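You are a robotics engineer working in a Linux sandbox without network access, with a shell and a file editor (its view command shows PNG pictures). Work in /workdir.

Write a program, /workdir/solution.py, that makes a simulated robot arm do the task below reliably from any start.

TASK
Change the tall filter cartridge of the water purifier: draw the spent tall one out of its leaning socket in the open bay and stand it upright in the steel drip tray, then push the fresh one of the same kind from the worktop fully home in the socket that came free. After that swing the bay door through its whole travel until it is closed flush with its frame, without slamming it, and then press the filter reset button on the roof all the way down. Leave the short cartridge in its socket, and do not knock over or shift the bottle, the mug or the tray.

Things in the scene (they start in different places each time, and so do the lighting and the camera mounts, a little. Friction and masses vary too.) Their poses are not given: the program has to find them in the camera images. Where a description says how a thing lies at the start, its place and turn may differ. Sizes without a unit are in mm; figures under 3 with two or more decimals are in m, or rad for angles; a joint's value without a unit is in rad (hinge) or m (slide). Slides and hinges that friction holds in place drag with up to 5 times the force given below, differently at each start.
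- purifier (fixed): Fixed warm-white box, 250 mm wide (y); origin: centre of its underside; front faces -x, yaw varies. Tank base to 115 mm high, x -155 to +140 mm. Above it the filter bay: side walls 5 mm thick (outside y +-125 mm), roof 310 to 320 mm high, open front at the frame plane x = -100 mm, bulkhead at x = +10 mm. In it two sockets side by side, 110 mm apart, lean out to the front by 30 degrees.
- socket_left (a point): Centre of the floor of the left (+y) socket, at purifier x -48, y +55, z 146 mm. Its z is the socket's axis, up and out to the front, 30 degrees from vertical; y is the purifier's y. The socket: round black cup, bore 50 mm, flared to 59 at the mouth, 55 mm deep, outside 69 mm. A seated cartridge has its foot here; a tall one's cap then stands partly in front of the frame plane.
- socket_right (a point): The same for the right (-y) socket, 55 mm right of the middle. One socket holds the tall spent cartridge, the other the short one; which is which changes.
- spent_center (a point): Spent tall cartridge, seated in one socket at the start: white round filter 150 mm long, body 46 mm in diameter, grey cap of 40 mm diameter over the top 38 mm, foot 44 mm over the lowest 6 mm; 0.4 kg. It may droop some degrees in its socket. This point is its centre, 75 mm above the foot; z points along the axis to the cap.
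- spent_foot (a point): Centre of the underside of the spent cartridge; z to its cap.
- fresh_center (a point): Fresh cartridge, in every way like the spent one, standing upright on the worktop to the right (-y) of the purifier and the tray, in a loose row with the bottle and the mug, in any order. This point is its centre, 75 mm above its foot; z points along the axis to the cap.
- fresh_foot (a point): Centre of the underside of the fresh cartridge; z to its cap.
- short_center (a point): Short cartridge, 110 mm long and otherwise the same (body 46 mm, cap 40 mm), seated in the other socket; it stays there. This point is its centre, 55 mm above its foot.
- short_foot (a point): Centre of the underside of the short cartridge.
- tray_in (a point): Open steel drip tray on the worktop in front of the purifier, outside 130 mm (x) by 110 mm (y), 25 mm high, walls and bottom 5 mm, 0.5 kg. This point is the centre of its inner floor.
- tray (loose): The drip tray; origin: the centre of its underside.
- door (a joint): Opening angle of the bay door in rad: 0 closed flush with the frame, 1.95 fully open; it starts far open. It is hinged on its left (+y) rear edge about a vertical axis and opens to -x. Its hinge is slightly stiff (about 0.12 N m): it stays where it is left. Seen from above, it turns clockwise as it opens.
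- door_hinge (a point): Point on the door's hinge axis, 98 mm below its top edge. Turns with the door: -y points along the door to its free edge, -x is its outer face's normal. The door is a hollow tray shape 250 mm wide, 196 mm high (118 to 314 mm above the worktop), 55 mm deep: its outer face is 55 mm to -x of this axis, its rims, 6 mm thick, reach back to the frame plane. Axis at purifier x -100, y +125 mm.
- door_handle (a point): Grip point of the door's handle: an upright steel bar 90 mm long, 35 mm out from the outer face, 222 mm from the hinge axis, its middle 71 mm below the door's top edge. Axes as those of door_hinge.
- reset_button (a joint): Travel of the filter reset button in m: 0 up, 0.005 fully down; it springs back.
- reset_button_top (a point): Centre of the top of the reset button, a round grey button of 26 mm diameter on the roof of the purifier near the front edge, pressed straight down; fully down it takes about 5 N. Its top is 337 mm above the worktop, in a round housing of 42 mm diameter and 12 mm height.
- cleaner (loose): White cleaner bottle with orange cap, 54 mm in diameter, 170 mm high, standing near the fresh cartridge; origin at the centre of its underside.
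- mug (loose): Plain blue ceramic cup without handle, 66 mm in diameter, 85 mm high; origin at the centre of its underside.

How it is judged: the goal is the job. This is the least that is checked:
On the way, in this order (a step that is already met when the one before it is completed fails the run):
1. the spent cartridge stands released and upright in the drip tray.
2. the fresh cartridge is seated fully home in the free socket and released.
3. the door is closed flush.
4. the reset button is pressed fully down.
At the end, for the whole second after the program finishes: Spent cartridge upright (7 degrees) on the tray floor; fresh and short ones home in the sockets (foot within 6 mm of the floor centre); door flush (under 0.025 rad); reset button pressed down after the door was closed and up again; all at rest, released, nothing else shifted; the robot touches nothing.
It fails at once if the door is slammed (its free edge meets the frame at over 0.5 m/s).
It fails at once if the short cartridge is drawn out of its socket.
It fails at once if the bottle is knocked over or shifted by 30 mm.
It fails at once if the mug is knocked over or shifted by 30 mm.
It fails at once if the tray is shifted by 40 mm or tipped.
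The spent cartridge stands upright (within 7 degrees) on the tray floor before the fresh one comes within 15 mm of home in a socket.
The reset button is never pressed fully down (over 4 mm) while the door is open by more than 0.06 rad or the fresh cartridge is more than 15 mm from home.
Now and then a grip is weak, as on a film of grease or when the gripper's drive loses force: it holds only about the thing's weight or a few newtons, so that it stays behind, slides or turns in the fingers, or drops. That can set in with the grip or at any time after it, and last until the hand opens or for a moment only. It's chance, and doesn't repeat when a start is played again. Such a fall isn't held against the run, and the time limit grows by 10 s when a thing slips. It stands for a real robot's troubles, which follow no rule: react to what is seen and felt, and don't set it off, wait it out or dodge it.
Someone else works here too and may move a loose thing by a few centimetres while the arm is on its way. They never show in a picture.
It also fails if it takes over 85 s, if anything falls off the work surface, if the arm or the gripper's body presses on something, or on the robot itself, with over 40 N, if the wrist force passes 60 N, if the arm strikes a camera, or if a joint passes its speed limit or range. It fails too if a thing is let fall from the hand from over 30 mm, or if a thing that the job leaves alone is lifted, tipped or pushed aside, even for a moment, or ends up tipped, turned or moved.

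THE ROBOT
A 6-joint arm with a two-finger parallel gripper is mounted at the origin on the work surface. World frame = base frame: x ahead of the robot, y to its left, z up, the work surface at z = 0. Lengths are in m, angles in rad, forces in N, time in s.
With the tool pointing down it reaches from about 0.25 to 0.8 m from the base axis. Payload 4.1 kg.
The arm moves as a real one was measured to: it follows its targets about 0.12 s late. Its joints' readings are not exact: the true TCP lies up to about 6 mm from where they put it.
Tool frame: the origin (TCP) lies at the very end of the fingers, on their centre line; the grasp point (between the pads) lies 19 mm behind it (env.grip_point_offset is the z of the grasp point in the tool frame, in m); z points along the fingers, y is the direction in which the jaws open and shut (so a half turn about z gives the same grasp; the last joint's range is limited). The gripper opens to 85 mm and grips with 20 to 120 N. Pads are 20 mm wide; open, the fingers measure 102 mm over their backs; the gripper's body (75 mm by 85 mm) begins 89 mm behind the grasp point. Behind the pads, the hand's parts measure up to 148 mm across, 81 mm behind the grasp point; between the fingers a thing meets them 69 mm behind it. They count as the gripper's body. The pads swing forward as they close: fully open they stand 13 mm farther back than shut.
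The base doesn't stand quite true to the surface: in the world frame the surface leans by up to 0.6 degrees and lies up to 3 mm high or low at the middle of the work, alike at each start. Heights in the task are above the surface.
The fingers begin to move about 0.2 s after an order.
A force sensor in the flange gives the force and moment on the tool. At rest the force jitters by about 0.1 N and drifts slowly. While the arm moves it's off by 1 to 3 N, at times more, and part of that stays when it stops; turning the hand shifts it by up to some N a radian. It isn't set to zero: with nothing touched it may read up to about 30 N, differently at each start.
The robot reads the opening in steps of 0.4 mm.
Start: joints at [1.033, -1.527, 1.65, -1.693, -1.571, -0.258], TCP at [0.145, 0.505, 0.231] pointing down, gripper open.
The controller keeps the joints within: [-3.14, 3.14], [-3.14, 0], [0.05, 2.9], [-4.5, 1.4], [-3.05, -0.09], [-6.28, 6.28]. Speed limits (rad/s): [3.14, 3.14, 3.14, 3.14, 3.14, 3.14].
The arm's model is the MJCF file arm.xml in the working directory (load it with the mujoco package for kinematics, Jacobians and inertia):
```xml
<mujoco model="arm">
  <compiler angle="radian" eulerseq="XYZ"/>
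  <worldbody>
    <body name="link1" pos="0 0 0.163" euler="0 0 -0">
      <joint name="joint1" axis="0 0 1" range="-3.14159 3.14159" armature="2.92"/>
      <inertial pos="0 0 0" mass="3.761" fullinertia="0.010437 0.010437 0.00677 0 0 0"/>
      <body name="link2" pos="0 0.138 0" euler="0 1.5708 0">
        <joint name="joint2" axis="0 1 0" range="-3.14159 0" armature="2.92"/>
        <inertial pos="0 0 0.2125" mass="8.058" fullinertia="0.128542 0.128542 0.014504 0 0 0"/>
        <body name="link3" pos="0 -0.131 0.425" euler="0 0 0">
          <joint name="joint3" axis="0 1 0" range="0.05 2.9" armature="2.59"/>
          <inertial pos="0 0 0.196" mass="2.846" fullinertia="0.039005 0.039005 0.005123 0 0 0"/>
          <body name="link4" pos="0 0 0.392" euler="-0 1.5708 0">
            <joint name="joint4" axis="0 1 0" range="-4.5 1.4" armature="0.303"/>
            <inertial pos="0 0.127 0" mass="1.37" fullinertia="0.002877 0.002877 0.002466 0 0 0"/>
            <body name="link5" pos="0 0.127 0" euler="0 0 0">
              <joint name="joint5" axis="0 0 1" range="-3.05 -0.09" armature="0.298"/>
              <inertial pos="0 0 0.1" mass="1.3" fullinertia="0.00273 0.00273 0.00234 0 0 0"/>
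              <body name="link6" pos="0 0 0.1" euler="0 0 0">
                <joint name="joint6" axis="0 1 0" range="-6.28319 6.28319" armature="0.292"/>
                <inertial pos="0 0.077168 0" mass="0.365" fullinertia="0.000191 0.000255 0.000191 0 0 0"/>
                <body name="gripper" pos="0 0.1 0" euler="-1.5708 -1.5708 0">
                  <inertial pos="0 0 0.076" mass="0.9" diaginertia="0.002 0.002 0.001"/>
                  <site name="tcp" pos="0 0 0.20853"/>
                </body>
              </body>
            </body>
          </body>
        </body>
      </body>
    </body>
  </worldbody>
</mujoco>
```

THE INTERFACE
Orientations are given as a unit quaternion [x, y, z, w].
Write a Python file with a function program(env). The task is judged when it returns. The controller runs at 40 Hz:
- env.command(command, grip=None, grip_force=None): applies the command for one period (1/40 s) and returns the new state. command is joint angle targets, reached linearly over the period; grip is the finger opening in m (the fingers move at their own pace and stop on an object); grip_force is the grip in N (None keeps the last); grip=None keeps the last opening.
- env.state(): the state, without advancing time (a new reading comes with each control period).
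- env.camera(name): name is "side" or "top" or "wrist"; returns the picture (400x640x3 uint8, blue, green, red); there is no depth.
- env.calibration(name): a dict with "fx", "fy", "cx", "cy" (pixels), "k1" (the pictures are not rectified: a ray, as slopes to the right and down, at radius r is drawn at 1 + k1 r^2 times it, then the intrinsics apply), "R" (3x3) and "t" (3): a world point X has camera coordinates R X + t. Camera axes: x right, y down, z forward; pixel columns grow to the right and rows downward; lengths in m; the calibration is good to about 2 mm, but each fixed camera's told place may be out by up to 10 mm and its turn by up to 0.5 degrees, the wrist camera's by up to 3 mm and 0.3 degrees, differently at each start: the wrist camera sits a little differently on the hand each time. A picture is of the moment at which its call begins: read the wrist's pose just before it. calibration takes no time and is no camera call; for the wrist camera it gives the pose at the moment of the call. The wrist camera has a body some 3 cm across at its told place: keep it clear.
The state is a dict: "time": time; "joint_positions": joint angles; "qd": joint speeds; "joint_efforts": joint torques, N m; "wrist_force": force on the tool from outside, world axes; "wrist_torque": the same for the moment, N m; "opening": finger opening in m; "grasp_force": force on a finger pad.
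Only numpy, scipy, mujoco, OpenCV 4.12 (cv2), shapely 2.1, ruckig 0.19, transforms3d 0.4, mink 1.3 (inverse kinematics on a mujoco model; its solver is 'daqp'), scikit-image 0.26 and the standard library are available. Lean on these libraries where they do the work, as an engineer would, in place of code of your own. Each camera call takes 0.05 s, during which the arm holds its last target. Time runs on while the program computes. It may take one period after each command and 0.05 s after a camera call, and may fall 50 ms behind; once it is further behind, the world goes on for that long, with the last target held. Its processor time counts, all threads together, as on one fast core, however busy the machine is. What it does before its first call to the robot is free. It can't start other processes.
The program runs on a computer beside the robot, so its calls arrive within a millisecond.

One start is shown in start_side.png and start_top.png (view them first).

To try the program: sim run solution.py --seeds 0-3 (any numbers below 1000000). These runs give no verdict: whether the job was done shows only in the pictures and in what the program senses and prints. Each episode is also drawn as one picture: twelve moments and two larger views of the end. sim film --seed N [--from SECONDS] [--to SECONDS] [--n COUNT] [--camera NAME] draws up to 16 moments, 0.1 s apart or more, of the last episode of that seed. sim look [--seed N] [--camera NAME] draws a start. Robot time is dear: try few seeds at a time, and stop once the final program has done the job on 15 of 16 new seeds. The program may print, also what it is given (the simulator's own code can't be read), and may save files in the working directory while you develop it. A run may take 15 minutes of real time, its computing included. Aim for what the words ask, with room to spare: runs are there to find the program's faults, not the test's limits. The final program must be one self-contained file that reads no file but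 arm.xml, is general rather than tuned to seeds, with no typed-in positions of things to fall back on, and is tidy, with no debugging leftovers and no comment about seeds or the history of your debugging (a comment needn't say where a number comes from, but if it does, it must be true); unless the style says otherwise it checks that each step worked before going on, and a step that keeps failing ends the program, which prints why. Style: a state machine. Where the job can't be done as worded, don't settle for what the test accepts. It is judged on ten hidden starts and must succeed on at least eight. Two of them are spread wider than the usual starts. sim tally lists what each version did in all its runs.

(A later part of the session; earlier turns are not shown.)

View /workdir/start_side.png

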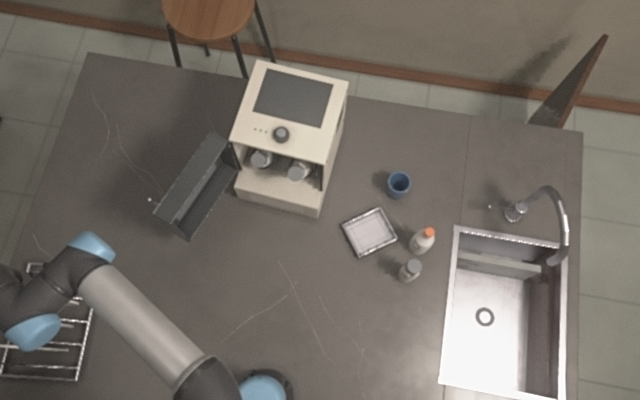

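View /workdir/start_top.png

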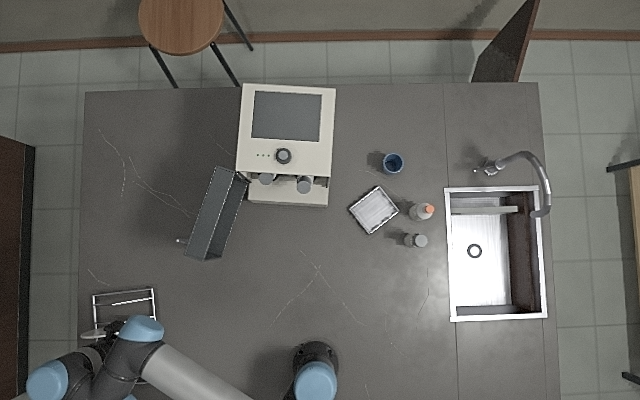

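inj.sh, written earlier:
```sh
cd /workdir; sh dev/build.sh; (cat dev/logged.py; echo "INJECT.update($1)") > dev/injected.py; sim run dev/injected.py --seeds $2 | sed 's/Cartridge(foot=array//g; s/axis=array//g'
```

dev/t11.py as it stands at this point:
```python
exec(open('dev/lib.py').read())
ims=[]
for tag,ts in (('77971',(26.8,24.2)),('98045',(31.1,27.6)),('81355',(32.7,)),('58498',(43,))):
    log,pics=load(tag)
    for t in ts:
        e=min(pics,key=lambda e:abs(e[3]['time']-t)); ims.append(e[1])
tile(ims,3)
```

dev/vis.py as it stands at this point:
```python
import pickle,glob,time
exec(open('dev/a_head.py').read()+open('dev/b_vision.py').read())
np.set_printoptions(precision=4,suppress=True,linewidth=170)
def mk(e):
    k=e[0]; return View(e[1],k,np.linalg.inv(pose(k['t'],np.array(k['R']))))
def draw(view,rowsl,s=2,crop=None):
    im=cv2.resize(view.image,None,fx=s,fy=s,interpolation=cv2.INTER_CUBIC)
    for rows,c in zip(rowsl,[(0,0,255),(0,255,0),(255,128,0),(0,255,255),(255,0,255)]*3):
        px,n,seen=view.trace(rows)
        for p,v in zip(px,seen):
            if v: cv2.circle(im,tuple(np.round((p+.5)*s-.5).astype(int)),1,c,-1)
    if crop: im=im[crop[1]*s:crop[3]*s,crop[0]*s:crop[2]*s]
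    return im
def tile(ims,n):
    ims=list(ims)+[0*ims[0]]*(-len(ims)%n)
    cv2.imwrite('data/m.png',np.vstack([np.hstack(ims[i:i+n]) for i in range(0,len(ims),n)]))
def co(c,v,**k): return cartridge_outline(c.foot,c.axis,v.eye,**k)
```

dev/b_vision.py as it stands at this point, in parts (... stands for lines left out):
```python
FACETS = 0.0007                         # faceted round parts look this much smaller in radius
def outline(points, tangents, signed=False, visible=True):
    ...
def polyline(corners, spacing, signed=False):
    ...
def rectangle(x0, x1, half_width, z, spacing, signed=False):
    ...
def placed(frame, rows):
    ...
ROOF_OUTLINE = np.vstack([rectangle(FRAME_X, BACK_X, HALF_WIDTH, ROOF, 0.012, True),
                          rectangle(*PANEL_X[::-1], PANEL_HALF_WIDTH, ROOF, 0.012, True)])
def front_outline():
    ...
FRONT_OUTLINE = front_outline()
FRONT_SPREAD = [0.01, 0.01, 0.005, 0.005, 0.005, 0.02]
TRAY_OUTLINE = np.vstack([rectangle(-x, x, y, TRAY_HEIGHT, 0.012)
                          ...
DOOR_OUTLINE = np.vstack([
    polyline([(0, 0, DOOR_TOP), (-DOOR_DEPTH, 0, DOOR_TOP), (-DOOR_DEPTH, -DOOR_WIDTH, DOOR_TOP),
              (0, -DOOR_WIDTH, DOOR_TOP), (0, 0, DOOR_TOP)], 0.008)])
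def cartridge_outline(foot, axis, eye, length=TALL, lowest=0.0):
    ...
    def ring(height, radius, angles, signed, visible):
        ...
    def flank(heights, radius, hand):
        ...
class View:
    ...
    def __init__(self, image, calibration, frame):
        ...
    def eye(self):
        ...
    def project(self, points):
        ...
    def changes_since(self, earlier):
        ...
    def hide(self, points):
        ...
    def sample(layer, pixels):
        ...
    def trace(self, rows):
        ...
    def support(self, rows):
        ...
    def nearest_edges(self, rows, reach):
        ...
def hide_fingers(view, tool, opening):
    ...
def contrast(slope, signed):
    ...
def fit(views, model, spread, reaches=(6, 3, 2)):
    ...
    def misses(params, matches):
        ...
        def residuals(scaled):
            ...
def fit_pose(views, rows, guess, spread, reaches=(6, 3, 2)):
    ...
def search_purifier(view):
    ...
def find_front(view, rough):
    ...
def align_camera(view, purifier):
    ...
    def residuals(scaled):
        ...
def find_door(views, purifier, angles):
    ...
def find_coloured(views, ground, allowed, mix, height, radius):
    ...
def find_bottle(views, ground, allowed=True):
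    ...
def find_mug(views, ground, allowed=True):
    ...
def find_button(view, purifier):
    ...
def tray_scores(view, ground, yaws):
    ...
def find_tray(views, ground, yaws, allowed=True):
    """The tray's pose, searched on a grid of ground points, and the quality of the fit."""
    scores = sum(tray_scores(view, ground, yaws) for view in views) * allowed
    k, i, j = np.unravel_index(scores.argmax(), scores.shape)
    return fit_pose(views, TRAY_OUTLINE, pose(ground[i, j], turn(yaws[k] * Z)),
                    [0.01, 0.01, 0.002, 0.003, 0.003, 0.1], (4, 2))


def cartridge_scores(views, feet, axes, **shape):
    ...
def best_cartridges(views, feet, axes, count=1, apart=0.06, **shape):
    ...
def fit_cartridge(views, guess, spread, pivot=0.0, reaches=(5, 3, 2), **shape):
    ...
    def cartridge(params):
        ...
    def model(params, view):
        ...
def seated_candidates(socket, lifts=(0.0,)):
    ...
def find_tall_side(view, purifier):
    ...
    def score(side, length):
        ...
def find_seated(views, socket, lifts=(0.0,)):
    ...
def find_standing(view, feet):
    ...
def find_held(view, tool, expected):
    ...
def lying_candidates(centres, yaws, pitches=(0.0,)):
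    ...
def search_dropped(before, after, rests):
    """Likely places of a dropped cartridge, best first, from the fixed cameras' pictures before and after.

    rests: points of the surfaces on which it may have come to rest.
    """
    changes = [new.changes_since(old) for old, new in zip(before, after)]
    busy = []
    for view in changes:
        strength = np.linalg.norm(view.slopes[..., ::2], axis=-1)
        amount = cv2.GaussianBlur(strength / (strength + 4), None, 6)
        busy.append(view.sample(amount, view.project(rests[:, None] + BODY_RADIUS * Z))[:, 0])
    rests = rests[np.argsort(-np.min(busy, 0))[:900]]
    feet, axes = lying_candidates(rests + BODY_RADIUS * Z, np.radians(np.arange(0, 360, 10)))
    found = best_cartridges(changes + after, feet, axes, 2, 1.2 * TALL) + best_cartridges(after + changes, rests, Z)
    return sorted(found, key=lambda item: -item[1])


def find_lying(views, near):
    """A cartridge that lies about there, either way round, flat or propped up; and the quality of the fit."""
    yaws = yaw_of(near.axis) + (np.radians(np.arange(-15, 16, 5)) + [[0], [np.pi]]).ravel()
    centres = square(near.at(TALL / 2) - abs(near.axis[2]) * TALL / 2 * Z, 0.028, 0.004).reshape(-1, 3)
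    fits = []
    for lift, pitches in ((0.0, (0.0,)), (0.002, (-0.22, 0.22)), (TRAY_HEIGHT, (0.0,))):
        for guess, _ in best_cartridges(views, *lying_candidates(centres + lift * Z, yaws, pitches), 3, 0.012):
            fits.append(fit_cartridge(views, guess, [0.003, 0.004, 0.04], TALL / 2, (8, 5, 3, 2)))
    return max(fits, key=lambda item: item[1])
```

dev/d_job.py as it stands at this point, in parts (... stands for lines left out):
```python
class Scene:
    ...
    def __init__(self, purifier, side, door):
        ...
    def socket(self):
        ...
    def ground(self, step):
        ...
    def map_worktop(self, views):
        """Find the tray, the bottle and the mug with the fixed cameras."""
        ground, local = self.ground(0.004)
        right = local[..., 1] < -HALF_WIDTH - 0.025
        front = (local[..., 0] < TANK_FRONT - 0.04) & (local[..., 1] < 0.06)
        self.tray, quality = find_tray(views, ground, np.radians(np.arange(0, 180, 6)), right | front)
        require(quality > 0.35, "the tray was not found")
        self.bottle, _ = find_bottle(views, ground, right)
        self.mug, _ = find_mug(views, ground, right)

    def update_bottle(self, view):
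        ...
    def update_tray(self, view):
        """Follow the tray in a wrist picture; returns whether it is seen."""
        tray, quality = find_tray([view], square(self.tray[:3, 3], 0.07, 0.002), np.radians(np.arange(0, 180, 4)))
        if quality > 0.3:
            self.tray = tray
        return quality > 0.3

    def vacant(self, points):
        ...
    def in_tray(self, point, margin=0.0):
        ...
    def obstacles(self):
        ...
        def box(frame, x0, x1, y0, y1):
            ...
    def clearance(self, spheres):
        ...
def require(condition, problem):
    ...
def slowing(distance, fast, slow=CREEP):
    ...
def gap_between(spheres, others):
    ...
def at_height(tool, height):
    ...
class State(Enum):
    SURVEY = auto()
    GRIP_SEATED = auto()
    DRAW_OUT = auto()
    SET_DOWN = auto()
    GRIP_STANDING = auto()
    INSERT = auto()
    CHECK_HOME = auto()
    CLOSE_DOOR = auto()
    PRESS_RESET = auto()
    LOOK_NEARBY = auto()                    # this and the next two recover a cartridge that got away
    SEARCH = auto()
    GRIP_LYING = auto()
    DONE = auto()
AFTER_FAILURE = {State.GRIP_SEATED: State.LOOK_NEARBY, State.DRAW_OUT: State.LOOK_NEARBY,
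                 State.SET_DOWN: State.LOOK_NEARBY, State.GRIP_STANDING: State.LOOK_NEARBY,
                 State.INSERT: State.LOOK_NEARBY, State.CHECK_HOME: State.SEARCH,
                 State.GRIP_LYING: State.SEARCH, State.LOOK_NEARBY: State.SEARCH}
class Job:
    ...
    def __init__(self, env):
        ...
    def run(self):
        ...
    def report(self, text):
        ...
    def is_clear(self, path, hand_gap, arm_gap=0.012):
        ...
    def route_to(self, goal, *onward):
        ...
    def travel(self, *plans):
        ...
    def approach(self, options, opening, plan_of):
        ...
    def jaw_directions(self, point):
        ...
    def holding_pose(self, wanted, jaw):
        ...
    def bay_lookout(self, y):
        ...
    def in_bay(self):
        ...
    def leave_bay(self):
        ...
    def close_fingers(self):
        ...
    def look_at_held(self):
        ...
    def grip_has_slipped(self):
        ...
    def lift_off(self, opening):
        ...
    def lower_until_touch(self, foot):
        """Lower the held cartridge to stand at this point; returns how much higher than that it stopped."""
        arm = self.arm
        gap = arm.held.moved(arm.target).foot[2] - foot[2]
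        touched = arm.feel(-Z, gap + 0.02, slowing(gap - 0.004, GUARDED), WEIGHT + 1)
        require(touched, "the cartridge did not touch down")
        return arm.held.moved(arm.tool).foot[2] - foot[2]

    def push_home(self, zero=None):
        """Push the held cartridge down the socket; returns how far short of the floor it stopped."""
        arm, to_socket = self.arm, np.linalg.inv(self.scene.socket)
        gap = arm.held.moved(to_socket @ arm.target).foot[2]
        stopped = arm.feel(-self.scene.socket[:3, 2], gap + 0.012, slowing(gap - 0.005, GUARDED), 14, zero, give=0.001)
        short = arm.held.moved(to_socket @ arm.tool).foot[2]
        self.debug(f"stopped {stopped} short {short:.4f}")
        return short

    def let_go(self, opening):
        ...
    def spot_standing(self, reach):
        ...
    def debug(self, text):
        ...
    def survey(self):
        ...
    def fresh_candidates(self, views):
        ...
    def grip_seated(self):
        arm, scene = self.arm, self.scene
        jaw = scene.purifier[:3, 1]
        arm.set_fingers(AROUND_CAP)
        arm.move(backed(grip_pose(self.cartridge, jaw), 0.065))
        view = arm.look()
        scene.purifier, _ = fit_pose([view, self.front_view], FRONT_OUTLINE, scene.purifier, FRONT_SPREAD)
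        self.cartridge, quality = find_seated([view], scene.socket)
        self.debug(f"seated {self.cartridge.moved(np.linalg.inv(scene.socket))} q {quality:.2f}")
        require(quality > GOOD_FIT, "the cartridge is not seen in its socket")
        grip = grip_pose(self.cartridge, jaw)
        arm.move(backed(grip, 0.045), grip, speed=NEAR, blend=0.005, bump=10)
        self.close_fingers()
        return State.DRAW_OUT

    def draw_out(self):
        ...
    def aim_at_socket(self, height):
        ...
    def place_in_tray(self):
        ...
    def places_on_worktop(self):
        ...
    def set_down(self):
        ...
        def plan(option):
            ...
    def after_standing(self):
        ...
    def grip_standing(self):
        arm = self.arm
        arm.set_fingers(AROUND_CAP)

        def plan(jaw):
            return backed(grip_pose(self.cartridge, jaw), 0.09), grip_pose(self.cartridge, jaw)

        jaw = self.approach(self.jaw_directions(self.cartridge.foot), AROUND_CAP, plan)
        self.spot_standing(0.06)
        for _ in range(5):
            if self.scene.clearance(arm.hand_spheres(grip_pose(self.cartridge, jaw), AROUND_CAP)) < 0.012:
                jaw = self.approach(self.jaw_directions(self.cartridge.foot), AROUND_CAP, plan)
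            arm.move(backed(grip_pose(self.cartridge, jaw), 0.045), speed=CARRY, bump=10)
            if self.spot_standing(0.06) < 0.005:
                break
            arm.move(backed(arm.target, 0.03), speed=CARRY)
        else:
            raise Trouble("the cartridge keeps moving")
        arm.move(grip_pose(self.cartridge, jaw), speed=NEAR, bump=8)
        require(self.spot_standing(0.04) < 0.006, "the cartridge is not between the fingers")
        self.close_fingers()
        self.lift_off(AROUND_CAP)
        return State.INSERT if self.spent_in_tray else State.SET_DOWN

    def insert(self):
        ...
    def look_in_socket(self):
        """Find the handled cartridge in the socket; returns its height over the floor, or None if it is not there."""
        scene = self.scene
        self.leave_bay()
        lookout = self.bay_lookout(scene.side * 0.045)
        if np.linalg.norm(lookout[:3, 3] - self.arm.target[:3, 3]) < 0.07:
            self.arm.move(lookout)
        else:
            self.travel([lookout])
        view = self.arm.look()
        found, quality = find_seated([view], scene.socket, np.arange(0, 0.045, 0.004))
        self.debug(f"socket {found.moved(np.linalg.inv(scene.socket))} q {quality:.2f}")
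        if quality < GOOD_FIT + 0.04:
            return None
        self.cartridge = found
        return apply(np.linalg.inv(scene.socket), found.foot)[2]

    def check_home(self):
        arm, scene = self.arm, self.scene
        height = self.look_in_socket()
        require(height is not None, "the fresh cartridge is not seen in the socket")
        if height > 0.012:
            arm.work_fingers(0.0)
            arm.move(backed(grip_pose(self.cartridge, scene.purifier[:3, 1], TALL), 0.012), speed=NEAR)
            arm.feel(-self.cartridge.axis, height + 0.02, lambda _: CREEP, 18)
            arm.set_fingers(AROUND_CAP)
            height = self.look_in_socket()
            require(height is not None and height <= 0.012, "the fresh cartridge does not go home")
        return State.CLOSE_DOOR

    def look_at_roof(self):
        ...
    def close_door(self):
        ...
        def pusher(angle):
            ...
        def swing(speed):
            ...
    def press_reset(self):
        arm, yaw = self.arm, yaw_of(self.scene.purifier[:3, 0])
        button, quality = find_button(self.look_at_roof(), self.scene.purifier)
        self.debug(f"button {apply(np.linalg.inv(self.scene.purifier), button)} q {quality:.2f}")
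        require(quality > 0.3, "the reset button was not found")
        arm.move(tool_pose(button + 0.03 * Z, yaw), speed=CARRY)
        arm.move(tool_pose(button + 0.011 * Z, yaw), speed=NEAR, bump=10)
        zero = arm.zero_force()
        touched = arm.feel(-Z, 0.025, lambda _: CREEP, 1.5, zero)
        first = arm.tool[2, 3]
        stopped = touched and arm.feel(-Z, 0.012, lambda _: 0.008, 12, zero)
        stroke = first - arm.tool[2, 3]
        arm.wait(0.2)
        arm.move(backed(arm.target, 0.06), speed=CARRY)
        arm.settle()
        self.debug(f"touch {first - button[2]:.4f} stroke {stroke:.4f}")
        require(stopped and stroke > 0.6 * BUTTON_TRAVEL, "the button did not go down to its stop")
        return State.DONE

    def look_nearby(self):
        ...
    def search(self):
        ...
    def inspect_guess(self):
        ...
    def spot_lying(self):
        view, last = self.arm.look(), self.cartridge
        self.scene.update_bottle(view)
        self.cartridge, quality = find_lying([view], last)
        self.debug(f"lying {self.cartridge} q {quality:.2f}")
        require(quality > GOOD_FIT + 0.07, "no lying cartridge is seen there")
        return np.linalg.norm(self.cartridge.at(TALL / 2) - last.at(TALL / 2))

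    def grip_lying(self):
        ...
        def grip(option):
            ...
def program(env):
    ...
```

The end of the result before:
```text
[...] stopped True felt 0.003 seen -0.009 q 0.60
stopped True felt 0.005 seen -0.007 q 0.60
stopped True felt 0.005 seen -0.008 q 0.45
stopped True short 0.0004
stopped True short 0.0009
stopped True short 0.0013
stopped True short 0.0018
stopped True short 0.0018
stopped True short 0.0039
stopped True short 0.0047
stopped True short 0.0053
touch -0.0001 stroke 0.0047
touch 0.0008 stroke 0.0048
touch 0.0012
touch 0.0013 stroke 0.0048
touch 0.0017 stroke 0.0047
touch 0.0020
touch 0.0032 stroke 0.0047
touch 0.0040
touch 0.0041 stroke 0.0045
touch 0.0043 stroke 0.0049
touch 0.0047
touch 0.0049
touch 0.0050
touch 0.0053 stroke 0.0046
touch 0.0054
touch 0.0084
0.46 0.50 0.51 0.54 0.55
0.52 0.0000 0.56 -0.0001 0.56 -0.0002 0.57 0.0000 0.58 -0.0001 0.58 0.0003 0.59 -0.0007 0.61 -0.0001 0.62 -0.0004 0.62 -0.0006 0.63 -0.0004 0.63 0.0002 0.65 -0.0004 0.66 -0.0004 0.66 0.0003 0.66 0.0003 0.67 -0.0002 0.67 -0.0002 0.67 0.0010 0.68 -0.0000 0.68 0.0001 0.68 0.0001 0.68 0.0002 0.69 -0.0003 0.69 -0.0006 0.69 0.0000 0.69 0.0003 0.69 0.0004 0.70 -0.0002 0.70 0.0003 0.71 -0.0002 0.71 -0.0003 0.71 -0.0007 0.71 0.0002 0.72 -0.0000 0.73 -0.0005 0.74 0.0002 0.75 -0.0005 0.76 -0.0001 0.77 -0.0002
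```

```bash
cd /workdir; python - <<'E'
exec(open('dev/lib.py').read())
log,pics=load('21319'); F=np.array([l[2]['wrist_force'] for l in log]); t=np.array([l[2]['time'] for l in log])
d=np.linalg.norm(F[8:]-F[:-8],axis=1); print([(round(t[i+8],1),round(d[i],1)) for i in np.argsort(-d)[:12]])
E
grep -n -B3 "standing.*q 0.\(4\|5[01]\)" data/out_100-107.txt | cut -c1-130; grep -A45 "tag 21319" data/out_100-107.txt | cut -c1-130
```

```bash
cd /workdir; ls -t pics | head -8; python - <<'E'
import cv2,numpy as np,glob
fs=sorted(glob.glob('/workdir/pics/film_*_10[0-7].png'),key=lambda f:f[-7:])
ims=[cv2.imread(f)[675:,600:][70:330,150:500] for f in fs]
ims=[cv2.resize(i,None,fx=1.35,fy=1.35) for i in ims]
cv2.imwrite('/workdir/data/m.png',np.vstack([np.hstack(ims[:4]),np.hstack(ims[4:])]))
E
```

View /workdir/data/m.png

```text
[(np.float64(15.3), np.float64(32.3)), (np.float64(15.3), np.float64(31.5)), (np.float64(15.5), np.float64(31.3)), (np.float64(15.3), np.float64(24.4)), (np.float64(15.5), np.float64(23.8)), (np.float64(15.3), np.float64(21.2)), (np.float64(29.9), np.float64(18.8)), (np.float64(30.1), np.float64(18.3)), (np.float64(29.9), np.float64(17.6)), (np.float64(40.8), np.float64(17.4)), (np.float64(15.5), np.float64(17.1)), (np.float64(40.8), np.float64(16.9))]
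19-     17.0 s  GRIP_STANDING
20-     18.5 s        standing [ 0.4467 -0.4334  0.0032] q 0.54
21-     19.3 s        standing [ 0.4468 -0.4338  0.0031] q 0.61
22:     20.4 s        standing [ 0.4467 -0.4337  0.0024] q 0.51
--
89-     15.3 s        touch 0.0084
90-     16.7 s        standing [ 0.3607 -0.2429  0.0049] q 0.59
91-     16.7 s  GRIP_STANDING
92:     18.1 s        standing [ 0.4361 -0.3957  0.    ] q 0.46
--
123-     13.3 s        held ([ 0.0022, -0.0001,  0.1169]), ([-0.011 ,  0.0112, -0.9999])) q 0.56 slide -0.0002
124-     13.3 s        tray [ 0.4418 -0.1633 -0.0027]
125-     15.2 s        touch 0.0054
126:     16.6 s        standing [ 0.44   -0.1627  0.0078] q 0.50
    tag 21319
      0.0 s  SURVEY
      3.7 s        purifier [ 0.6916  0.0723 -0.0046] q 0.87 side 1 0.76 door 1.70 0.84 tray [ 0.3632 -0.2452] fresh [ 0.4676 -0.4
      3.7 s  GRIP_SEATED
      5.4 s        seated ([ 0.0024, -0.0002,  0.0029]), ([-0.1221,  0.0051,  0.9925])) q 0.68
      7.3 s        opening 0.0364 force 70.3
      7.3 s  DRAW_OUT
      8.9 s        held ([-0.0001, -0.0002,  0.1173]), ([ 0.0051, -0.0002, -1.    ])) q 0.67 slide -0.0002
      8.9 s  SET_DOWN
     12.2 s        held ([-0.0011, -0.0001,  0.1173]), ([ 0.0094,  0.0023, -1.    ])) q 0.72 slide -0.0000
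     12.2 s        tray [ 0.3605 -0.2437 -0.0073]
     13.5 s        held ([-0.0013, -0.0001,  0.1183]), ([ 0.0153,  0.0024, -0.9999])) q 0.67 slide 0.0010
     13.5 s        tray [ 0.3636 -0.2485 -0.0084]
     15.3 s        touch 0.0084
     16.7 s        standing [ 0.3607 -0.2429  0.0049] q 0.59
     16.7 s  GRIP_STANDING
     18.1 s        standing [ 0.4361 -0.3957  0.    ] q 0.46
     19.0 s        standing [ 0.4361 -0.3958  0.    ] q 0.63
     20.1 s        standing [ 0.4361 -0.396   0.0002] q 0.68
     20.8 s        opening 0.0364 force 70.6
     21.4 s        held ([0.    , 0.0002, 0.1174]), ([-0.0019, -0.0003, -1.    ])) q 0.68 slide -0.0000
     21.4 s  INSERT
     25.4 s        held ([0.0003, 0.0003, 0.1173]), ([-0.0043, -0.0011, -1.    ])) q 0.67 slide -0.0002
     29.9 s        stopped True short 0.0018
     30.4 s  CHECK_HOME
     32.2 s        socket ([ 0.0022, -0.0001,  0.0072]), ([-0.1389,  0.0121,  0.9902])) q 0.80
     32.2 s  CLOSE_DOOR
     34.7 s        door 1.704 1.715 q 0.71
     42.5 s        stopped True felt 0.001 seen -0.007 q 0.66
     42.5 s  PRESS_RESET
     42.6 s        button [-0.0569 -0.0005  0.337 ] q 0.67
     46.5 s        touch 0.0053 stroke 0.0046
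     46.5 s  Done: cartridge changed, door closed, reset pressed.
seed 103: ran (47.47 s, 2.64 s of it while the program computed)
  peaks (forces smoothed over 0.04 s; joint_speed as a share of its limit): {'wrist_N': 16.06, 'joint_speed': 0.63}; upsets: ['fre
  printed:
    tag 61191
      0.0 s  SURVEY
      4.0 s        purifier [ 0.6975  0.0388 -0.0009] q 0.74 side -1 0.76 door 1.81 0.87 tray [ 0.441  -0.1659] fresh [ 0.4615 -0.
      4.0 s  GRIP_SEATED
      5.8 s        seated ([0.001 , 0.0001, 0.0011]), ([-0.0512,  0.0041,  0.9987])) q 0.66
      7.7 s        opening 0.0364 force 70.4
      7.7 s  DRAW_OUT
      9.4 s        held ([0.0026, 0.0005, 0.117 ]), ([-0.0144,  0.003 , -0.9999])) q 0.69 slide -0.0006
      9.4 s  SET_DOWN
     12.0 s        held ([0.0021, 0.0002, 0.117 ]), ([-0.0106,  0.0094, -0.9999])) q 0.69 slide 0.0000
```

```text
film_51_107.png
film_51_106.png
film_51_105.png
film_51_104.png
film_51_103.png
film_51_102.png
film_51_101.png
film_51_100.png
```

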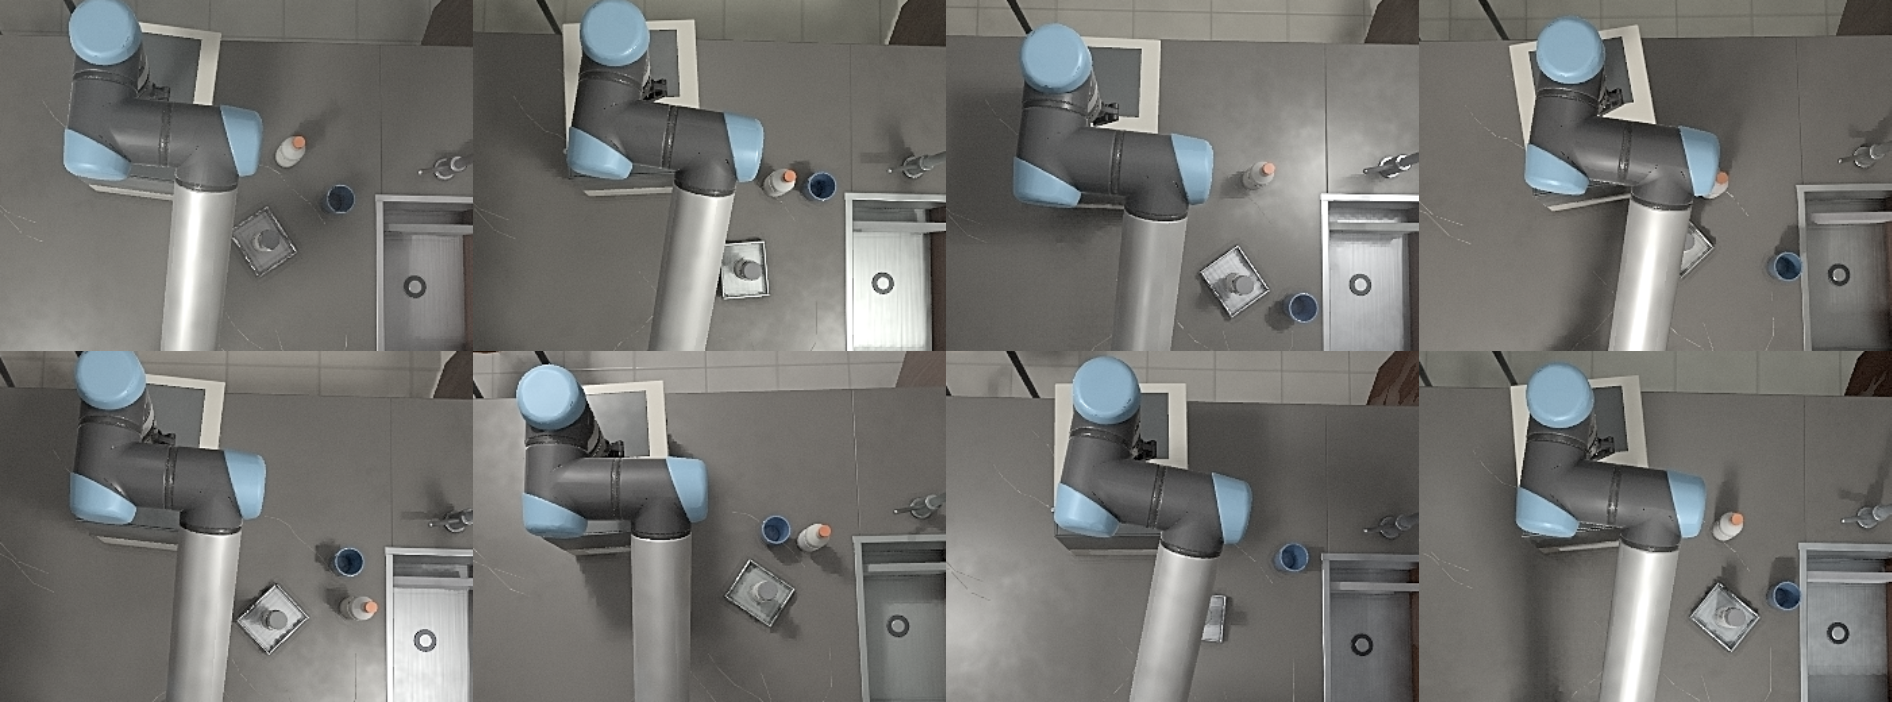

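```bash
cd /workdir; python - <<'E'
exec(open('dev/ed.py').read())
with F('a_head.py') as f:
    f.between("# Checks.","TRIES =",'''# Checks. The quality of a fit is the share of the outline that lies on edges in the picture.
FAINT_FIT, GOOD_FIT, SURE_FIT = 0.30, 0.39, 0.50
''')
with F('b_vision.py') as f:
    f.rep("[0.01, 0.01, 0.002, 0.003, 0.003, 0.1]","[0.01, 0.01, 1e-5, 0.002, 0.002, 0.1]")
with F('d_job.py') as f:
    f.rep("quality > 0.35,","quality > FAINT_FIT,").rep("quality > 0.3:","quality > FAINT_FIT:").rep("return quality > 0.3","return quality > FAINT_FIT").rep("quality > 0.3,","quality > FAINT_FIT,")
    f.rep("GOOD_FIT + 0.04","SURE_FIT").rep("GOOD_FIT + 0.07","SURE_FIT").rep('GOOD_FIT, "the cartridge is not seen in its','FAINT_FIT, "the cartridge is not seen in its')
    f.rep("slowing(gap - 0.004, GUARDED)","slowing(gap - 0.010, GUARDED)").rep("slowing(gap - 0.005, GUARDED)","slowing(gap - 0.008, GUARDED)")
    f.rep('''        self.spot_standing(0.06)
        for _ in range(5):''','''        self.spot_standing(0.075)
        for _ in range(5):''')
    f.between("            arm.feel(-self.cartridge.axis, height + 0.02","        return State.CLOSE_DOOR",'''            stopped = arm.feel(-self.cartridge.axis, height + 0.025, lambda _: CREEP, 18)
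            short = apply(np.linalg.inv(scene.socket), arm.tool[:3, 3])[2] - TALL
            self.leave_bay()
            arm.set_fingers(AROUND_CAP)
            require(stopped and abs(short) < 0.009, "the fresh cartridge does not go home")
''')
E
sh dev/inj.sh "{'23463':(1,0.15,.045,1.0),'56036':(1,1.6,.05,.25),'21319':(2,2.2,.0396,1.2),'61191':(2,4.0,.05,.25),'80487':(1,2.0,.0397,.5)}" 100-104 > data/o.txt; grep -v "opening 0.03\|purifier \[\|button\|door 1\|tray \[" data/o.txt | cut -c1-170
```

```text
seed 100: ran (54.82 s, 2.77 s of it while the program computed)
  peaks (forces smoothed over 0.04 s; joint_speed as a share of its limit): {'wrist_N': 15.19, 'joint_speed': 0.63}
  printed:
    tag 23463
      0.0 s  SURVEY
      3.6 s  GRIP_SEATED
      5.5 s        seated ([0.0009, 0.    , 0.0013]), ([-0.0478,  0.0009,  0.9989])) q 0.77
      7.4 s  DRAW_OUT
      7.4 s  ** injected (1, 0.15, 0.045, 1.0)
      8.8 s  DRAW_OUT failed: the cartridge slipped out of the fingers
      8.8 s  LOOK_NEARBY
     10.9 s        socket ([ 0.0022, -0.    ,  0.0073]), ([-0.1415,  0.0052,  0.9899])) q 0.82
     10.9 s  GRIP_SEATED
     11.7 s        seated ([ 0.0026, -0.0001,  0.0032]), ([-0.1292,  0.004 ,  0.9916])) q 0.77
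     13.7 s  DRAW_OUT
     15.3 s        held ([ 0.0007, -0.0001,  0.1174]), ([-0.0011, -0.0007, -1.    ])) q 0.71 slide -0.0001
     15.3 s  SET_DOWN
     18.5 s        held ([-0.    , -0.0002,  0.1173]), ([ 0.0036,  0.003 , -1.    ])) q 0.59 slide -0.0000
     19.8 s        held ([-0.0002, -0.0007,  0.1173]), ([ 0.0053,  0.0052, -1.    ])) q 0.64 slide -0.0001
     22.0 s        touch 0.0039
     23.4 s        standing [ 0.4581 -0.1848  0.0085] q 0.59
     23.4 s  GRIP_STANDING
     24.8 s        standing [ 0.4467 -0.4333  0.0036] q 0.54
     25.7 s        standing [ 0.4468 -0.4336  0.0035] q 0.62
     26.8 s        standing [ 0.4468 -0.4337  0.0032] q 0.49
     28.1 s        held ([0.0001, 0.    , 0.1186]), ([ 0.0059,  0.0015, -1.    ])) q 0.61 slide 0.0006
     28.1 s  INSERT
     32.2 s        held ([ 0.0007, -0.0001,  0.118 ]), ([-0.0028,  0.0018, -1.    ])) q 0.73 slide -0.0006
     36.8 s        stopped True short 0.0014
     37.3 s  CHECK_HOME
     39.1 s        socket ([ 0.0024, -0.0003,  0.0073]), ([-0.1467,  0.0154,  0.9891])) q 0.85
     39.1 s  CLOSE_DOOR
     49.1 s        stopped True felt 0.005 seen -0.007 q 0.58
     49.1 s  PRESS_RESET
     53.5 s        touch 0.0008 stroke 0.0043
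     53.5 s  Done: cartridge changed, door closed, reset pressed.
seed 101: ran (62.88 s, 5.08 s of it while the program computed)
  peaks (forces smoothed over 0.04 s; joint_speed as a share of its limit): {'wrist_N': 20.42, 'joint_speed': 0.65}
  printed:
    tag 56036
      0.0 s  SURVEY
      3.8 s  GRIP_SEATED
      5.4 s        seated ([ 0.0026, -0.0002,  0.0031]), ([-0.1301,  0.0015,  0.9915])) q 0.65
      7.3 s  DRAW_OUT
      8.8 s  ** injected (1, 1.6, 0.05, 0.25)
      9.0 s        held ([0.0013, 0.0002, 0.1174]), ([-0.0039,  0.0027, -1.    ])) q 0.74 slide -0.0001
      9.0 s  SET_DOWN
     10.0 s  SET_DOWN failed: the cartridge slipped out of the fingers
     10.0 s  LOOK_NEARBY
     10.8 s        standing [ 0.4823  0.1234 -0.    ] q 0.18
     10.8 s  LOOK_NEARBY failed: no upright cartridge is seen there
     10.8 s  SEARCH
     13.5 s        guesses [(([0.2775, 0.0747, 0.0229]), ([1., 0., 0.])), 0.5761941342507614), (([0.3915, 0.0747, 0.0229]), ([-1.,  0.,  0.])), 0.4131582588635586), (([ 0
     17.6 s        lying ([0.2767, 0.0762, 0.0266]), ([ 0.9974,  0.0694, -0.0192])) q 0.67
     17.6 s  GRIP_LYING
     20.1 s        lying ([0.2767, 0.0755, 0.0207]), ([0.9963, 0.0799, 0.0318])) q 0.64
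     22.8 s        opening 0.0409 force 70.0
     23.5 s        held ([ 0.0799, -0.0002,  0.0386]), ([-0.8667,  0.0021, -0.4988])) q 0.58 slide 0.0000
     23.5 s  SET_DOWN
     26.4 s        held ([0.08  , 0.0003, 0.0389]), ([-0.8664,  0.0024, -0.4994])) q 0.61 slide 0.0002
     27.8 s        held ([0.08  , 0.0001, 0.0389]), ([-0.8663,  0.0035, -0.4995])) q 0.65 slide 0.0000
     29.8 s        touch 0.0067
     31.3 s        standing [ 0.389  -0.213   0.0111] q 0.69
     31.3 s  GRIP_STANDING
     33.3 s        standing [ 0.5144 -0.3177  0.0063] q 0.70
     34.1 s        standing [ 0.5143 -0.318   0.006 ] q 0.76
     35.2 s        standing [ 0.5144 -0.3181  0.006 ] q 0.60
     36.5 s        held ([-0.0003,  0.0004,  0.1183]), ([ 0.0061,  0.0025, -1.    ])) q 0.74 slide 0.0005
     36.5 s  INSERT
     40.0 s        held ([-0.0002, -0.    ,  0.1183]), ([ 0.0038,  0.0051, -1.    ])) q 0.64 slide 0.0000
     44.4 s        stopped True short 0.0030
     44.9 s  CHECK_HOME
     46.7 s        socket ([ 0.0026, -0.0002,  0.0034]), ([-0.1305,  0.0087,  0.9914])) q 0.79
     46.7 s  CLOSE_DOOR
     57.1 s        stopped True felt 0.003 seen -0.009 q 0.72
     57.1 s  PRESS_RESET
     61.6 s        touch -0.0001 stroke 0.0047
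     61.6 s  Done: cartridge changed, door closed, reset pressed.
seed 102: ran (48.25 s, 2.88 s of it while the program computed)
  peaks (forces smoothed over 0.04 s; joint_speed as a share of its limit): {'wrist_N': 14.43, 'joint_speed': 0.63}; upsets: ['fresh was moved 26 mm at 13.2 s']
  printed:
    tag 21319
      0.0 s  SURVEY
      3.7 s  GRIP_SEATED
      5.3 s        seated ([ 0.0024, -0.0002,  0.0028]), ([-0.1215,  0.0051,  0.9926])) q 0.66
      7.2 s  DRAW_OUT
      8.8 s        held ([-0.0001, -0.0001,  0.1174]), ([ 0.0057, -0.0009, -1.    ])) q 0.68 slide -0.0001
      8.8 s  SET_DOWN
     12.2 s        held ([-0.0012, -0.0001,  0.1175]), ([ 0.0108,  0.0018, -0.9999])) q 0.72 slide 0.0002
     13.5 s        held ([-0.0014, -0.0001,  0.1183]), ([ 0.0158,  0.0028, -0.9999])) q 0.64 slide 0.0008
     15.6 s        touch 0.0047
     17.1 s        standing [ 0.3612 -0.2436  0.0052] q 0.62
     17.1 s  GRIP_STANDING
     18.5 s        standing [ 0.4365 -0.3964  0.0001] q 0.47
     19.4 s        standing [ 0.4362 -0.3957  0.0002] q 0.59
     20.6 s        standing [ 0.4362 -0.396   0.0002] q 0.64
     21.9 s        held ([0.    , 0.0003, 0.1176]), ([-0.0021, -0.0009, -1.    ])) q 0.69 slide 0.0001
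     21.9 s  INSERT
     23.3 s  ** injected (2, 2.2, 0.0396, 1.2)
     25.8 s        held ([0.003 , 0.0001, 0.1168]), ([-0.0168, -0.0008, -0.9999])) q 0.69 slide -0.0008
     30.4 s        stopped True short 0.0027
     30.9 s  CHECK_HOME
     32.6 s        socket ([ 0.0022, -0.0002,  0.0072]), ([-0.1399,  0.0132,  0.9901])) q 0.80
     32.6 s  CLOSE_DOOR
     42.9 s        stopped True felt 0.002 seen -0.007 q 0.65
     42.9 s  PRESS_RESET
     47.0 s        touch 0.0055 stroke 0.0047
     47.0 s  Done: cartridge changed, door closed, reset pressed.
seed 103: ran (48.32 s, 2.97 s of it while the program computed)
  peaks (forces smoothed over 0.04 s; joint_speed as a share of its limit): {'wrist_N': 15.94, 'joint_speed': 0.63}; upsets: ['fresh was moved 18 mm at 13.2 s']
  printed:
    tag 61191
      0.0 s  SURVEY
      4.0 s  GRIP_SEATED
      5.9 s        seated ([0.001 , 0.0001, 0.001 ]), ([-0.0497,  0.0033,  0.9988])) q 0.66
      7.8 s  DRAW_OUT
      9.5 s        held ([0.0026, 0.0005, 0.1171]), ([-0.0143,  0.0047, -0.9999])) q 0.70 slide -0.0005
      9.5 s  SET_DOWN
     12.2 s        held ([0.0021, 0.0001, 0.1173]), ([-0.0091,  0.0107, -0.9999])) q 0.68 slide 0.0002
     13.5 s        held ([ 0.0021, -0.0002,  0.1172]), ([-0.0075,  0.0129, -0.9999])) q 0.61 slide -0.0001
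     15.8 s        touch 0.0033
     17.2 s        standing [ 0.44   -0.1627  0.0076] q 0.56
     17.2 s  GRIP_STANDING
     18.6 s        standing [ 0.4571 -0.3697  0.0025] q 0.71
     19.5 s        standing [ 0.4571 -0.3699  0.0026] q 0.66
     20.6 s        standing [ 0.4571 -0.37    0.0024] q 0.68
     21.9 s        held ([0.    , 0.0008, 0.1179]), ([ 0.0008, -0.0011, -1.    ])) q 0.64 slide 0.0001
     21.9 s  INSERT
     25.1 s        held ([0.0006, 0.0009, 0.1178]), ([-0.0036,  0.004 , -1.    ])) q 0.75 slide -0.0001
     29.6 s        stopped True short 0.0012
     30.1 s  CHECK_HOME
     31.9 s        socket ([0.0023, 0.0001, 0.0071]), ([-0.1442, -0.0056,  0.9895])) q 0.82
     31.9 s  CLOSE_DOOR
     42.6 s        stopped True felt 0.005 seen -0.001 q 0.33
     42.6 s  PRESS_RESET
     47.0 s        touch 0.0007 stroke 0.0048
     47.0 s  Done: cartridge changed, door closed, reset pressed.
seed 104: ran (19.71 s, 4.83 s of it while the program computed)
  peaks (forces smoothed over 0.04 s; joint_speed as a share of its limit): {'wrist_N': 8.24, 'joint_speed': 0.65}
  printed:
    tag 80487
      0.0 s  SURVEY
      3.6 s  GRIP_SEATED
      5.5 s        seated ([0.0006, 0.0003, 0.0011]), ([-0.0284, -0.01  ,  0.9995])) q 0.64
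      7.3 s  DRAW_OUT
      9.1 s        held ([-0.0002, -0.001 ,  0.1171]), ([ 0.0044,  0.0011, -1.    ])) q 0.66 slide -0.0004
      9.1 s  SET_DOWN
      9.4 s  ** injected (1, 2.0, 0.0397, 0.5)
     10.3 s  SET_DOWN failed: the cartridge slipped out of the fingers
     10.3 s  LOOK_NEARBY
     11.2 s        standing [ 0.4238  0.0593 -0.0008] q 0.30
     11.2 s  LOOK_NEARBY failed: no upright cartridge is seen there
     11.2 s  SEARCH
     13.8 s        guesses [(([0.3396, 0.0513, 0.0222]), ([1., 0., 0.])), 0.57437652627321), (([0.4536, 0.0513, 0.0222]), ([-1.,  0.,  0.])), 0.42119987352907307), (([ 0.
     13.8 s  SEARCH failed: both cartridges have fallen over and cannot be told apart
     13.8 s  SEARCH
     15.1 s        guesses [(([0.3396, 0.0513, 0.0222]), ([1., 0., 0.])), 0.5762937812535547), (([0.4536, 0.0513, 0.0222]), ([-1.,  0.,  0.])), 0.4212200883258772), (([ 0
     15.1 s  SEARCH failed: both cartridges have fallen over and cannot be told apart
     15.1 s  SEARCH
     16.3 s        guesses [(([0.3396, 0.0513, 0.0222]), ([1., 0., 0.])), 0.5753166036648646), (([0.4536, 0.0513, 0.0222]), ([-1.,  0.,  0.])), 0.42478571891411476), (([ 
     16.3 s  SEARCH failed: both cartridges have fallen over and cannot be told apart
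     16.3 s  SEARCH
     17.4 s        guesses [(([0.3396, 0.0513, 0.0222]), ([1., 0., 0.])), 0.5746028377778896), (([0.4536, 0.0513, 0.0222]), ([-1.,  0.,  0.])), 0.4212357801158231), (([ 0
     17.4 s  SEARCH failed: both cartridges have fallen over and cannot be told apart
     17.4 s  Giving up: SEARCH failed 4 times, last because both cartridges have fallen over and cannot be told apart.
seed 100 drawn, picture: /workdir/pics/film_56_100.png
seed 101 drawn, picture: /workdir/pics/film_56_101.png
seed 102 drawn, picture: /workdir/pics/film_56_102.png
seed 103 drawn, picture: /workdir/pics/film_56_103.png
seed 104 drawn, picture: /workdir/pics/film_56_104.png
5 run
```

```bash
cd /workdir; python - <<'E'
exec(open('dev/ed.py').read())
with F('b_vision.py') as f:
    f.between("    found = best_cartridges(changes + after, feet","def find_lying",'''    found = best_cartridges(changes + after, feet, axes, 8) + best_cartridges(after + changes, rests, Z)
    distinct = []
    for cartridge, score in sorted(found, key=lambda item: -item[1]):
        if all(level_distance(cartridge.at(TALL / 2), other.at(TALL / 2)) > 0.1 for other, _ in distinct):
            distinct.append((cartridge, score))
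    return distinct[:3]


''')
E
cat > dev/t13.py <<'E'
exec(open('dev/lib.py').read())
ims=[]
for tag in tags():
    log,pics=load(tag)
    v,T=wv(pics[-1])
    if pics[-1][3]['opening']>.005 or T[2,3]<.36 or T[0,3]<.55: continue
    top,side,_,P=start(pics); R,q=fit_pose([v],ROOF_OUTLINE,P,[.003]*6); a,dq=find_door([v],R,np.arange(-.01,.5,.004)); print(tag,'%.2f %.3f %.2f'%(q,a,dq))
    G=grid(np.arange(-.19,-.08,.0005),np.arange(-.15,.15,.0005),[DOOR_TOP])[:,:,0]
    im=v.sample(v.image,v.project(apply(R,G))).copy(); im[70,::6]=(0,0,255); im[180,::6]=(0,0,255); ims.append(im)
tile(ims,3)
E
python dev/t13.py
```

View /workdir/data/m.png

```text
03440 0.83 0.001 0.74
05566 0.67 -0.010 0.54
16049 0.84 0.000 0.76
21319 0.67 -0.006 0.70
23463 0.68 -0.006 0.51
56036 0.67 -0.007 0.77
58498 0.67 -0.002 0.40
61191 0.70 -0.008 0.50
78330 0.72 -0.004 0.66
91770 0.69 -0.008 0.63
94874 0.74 -0.007 0.63
97095 0.69 -0.004 0.76
```

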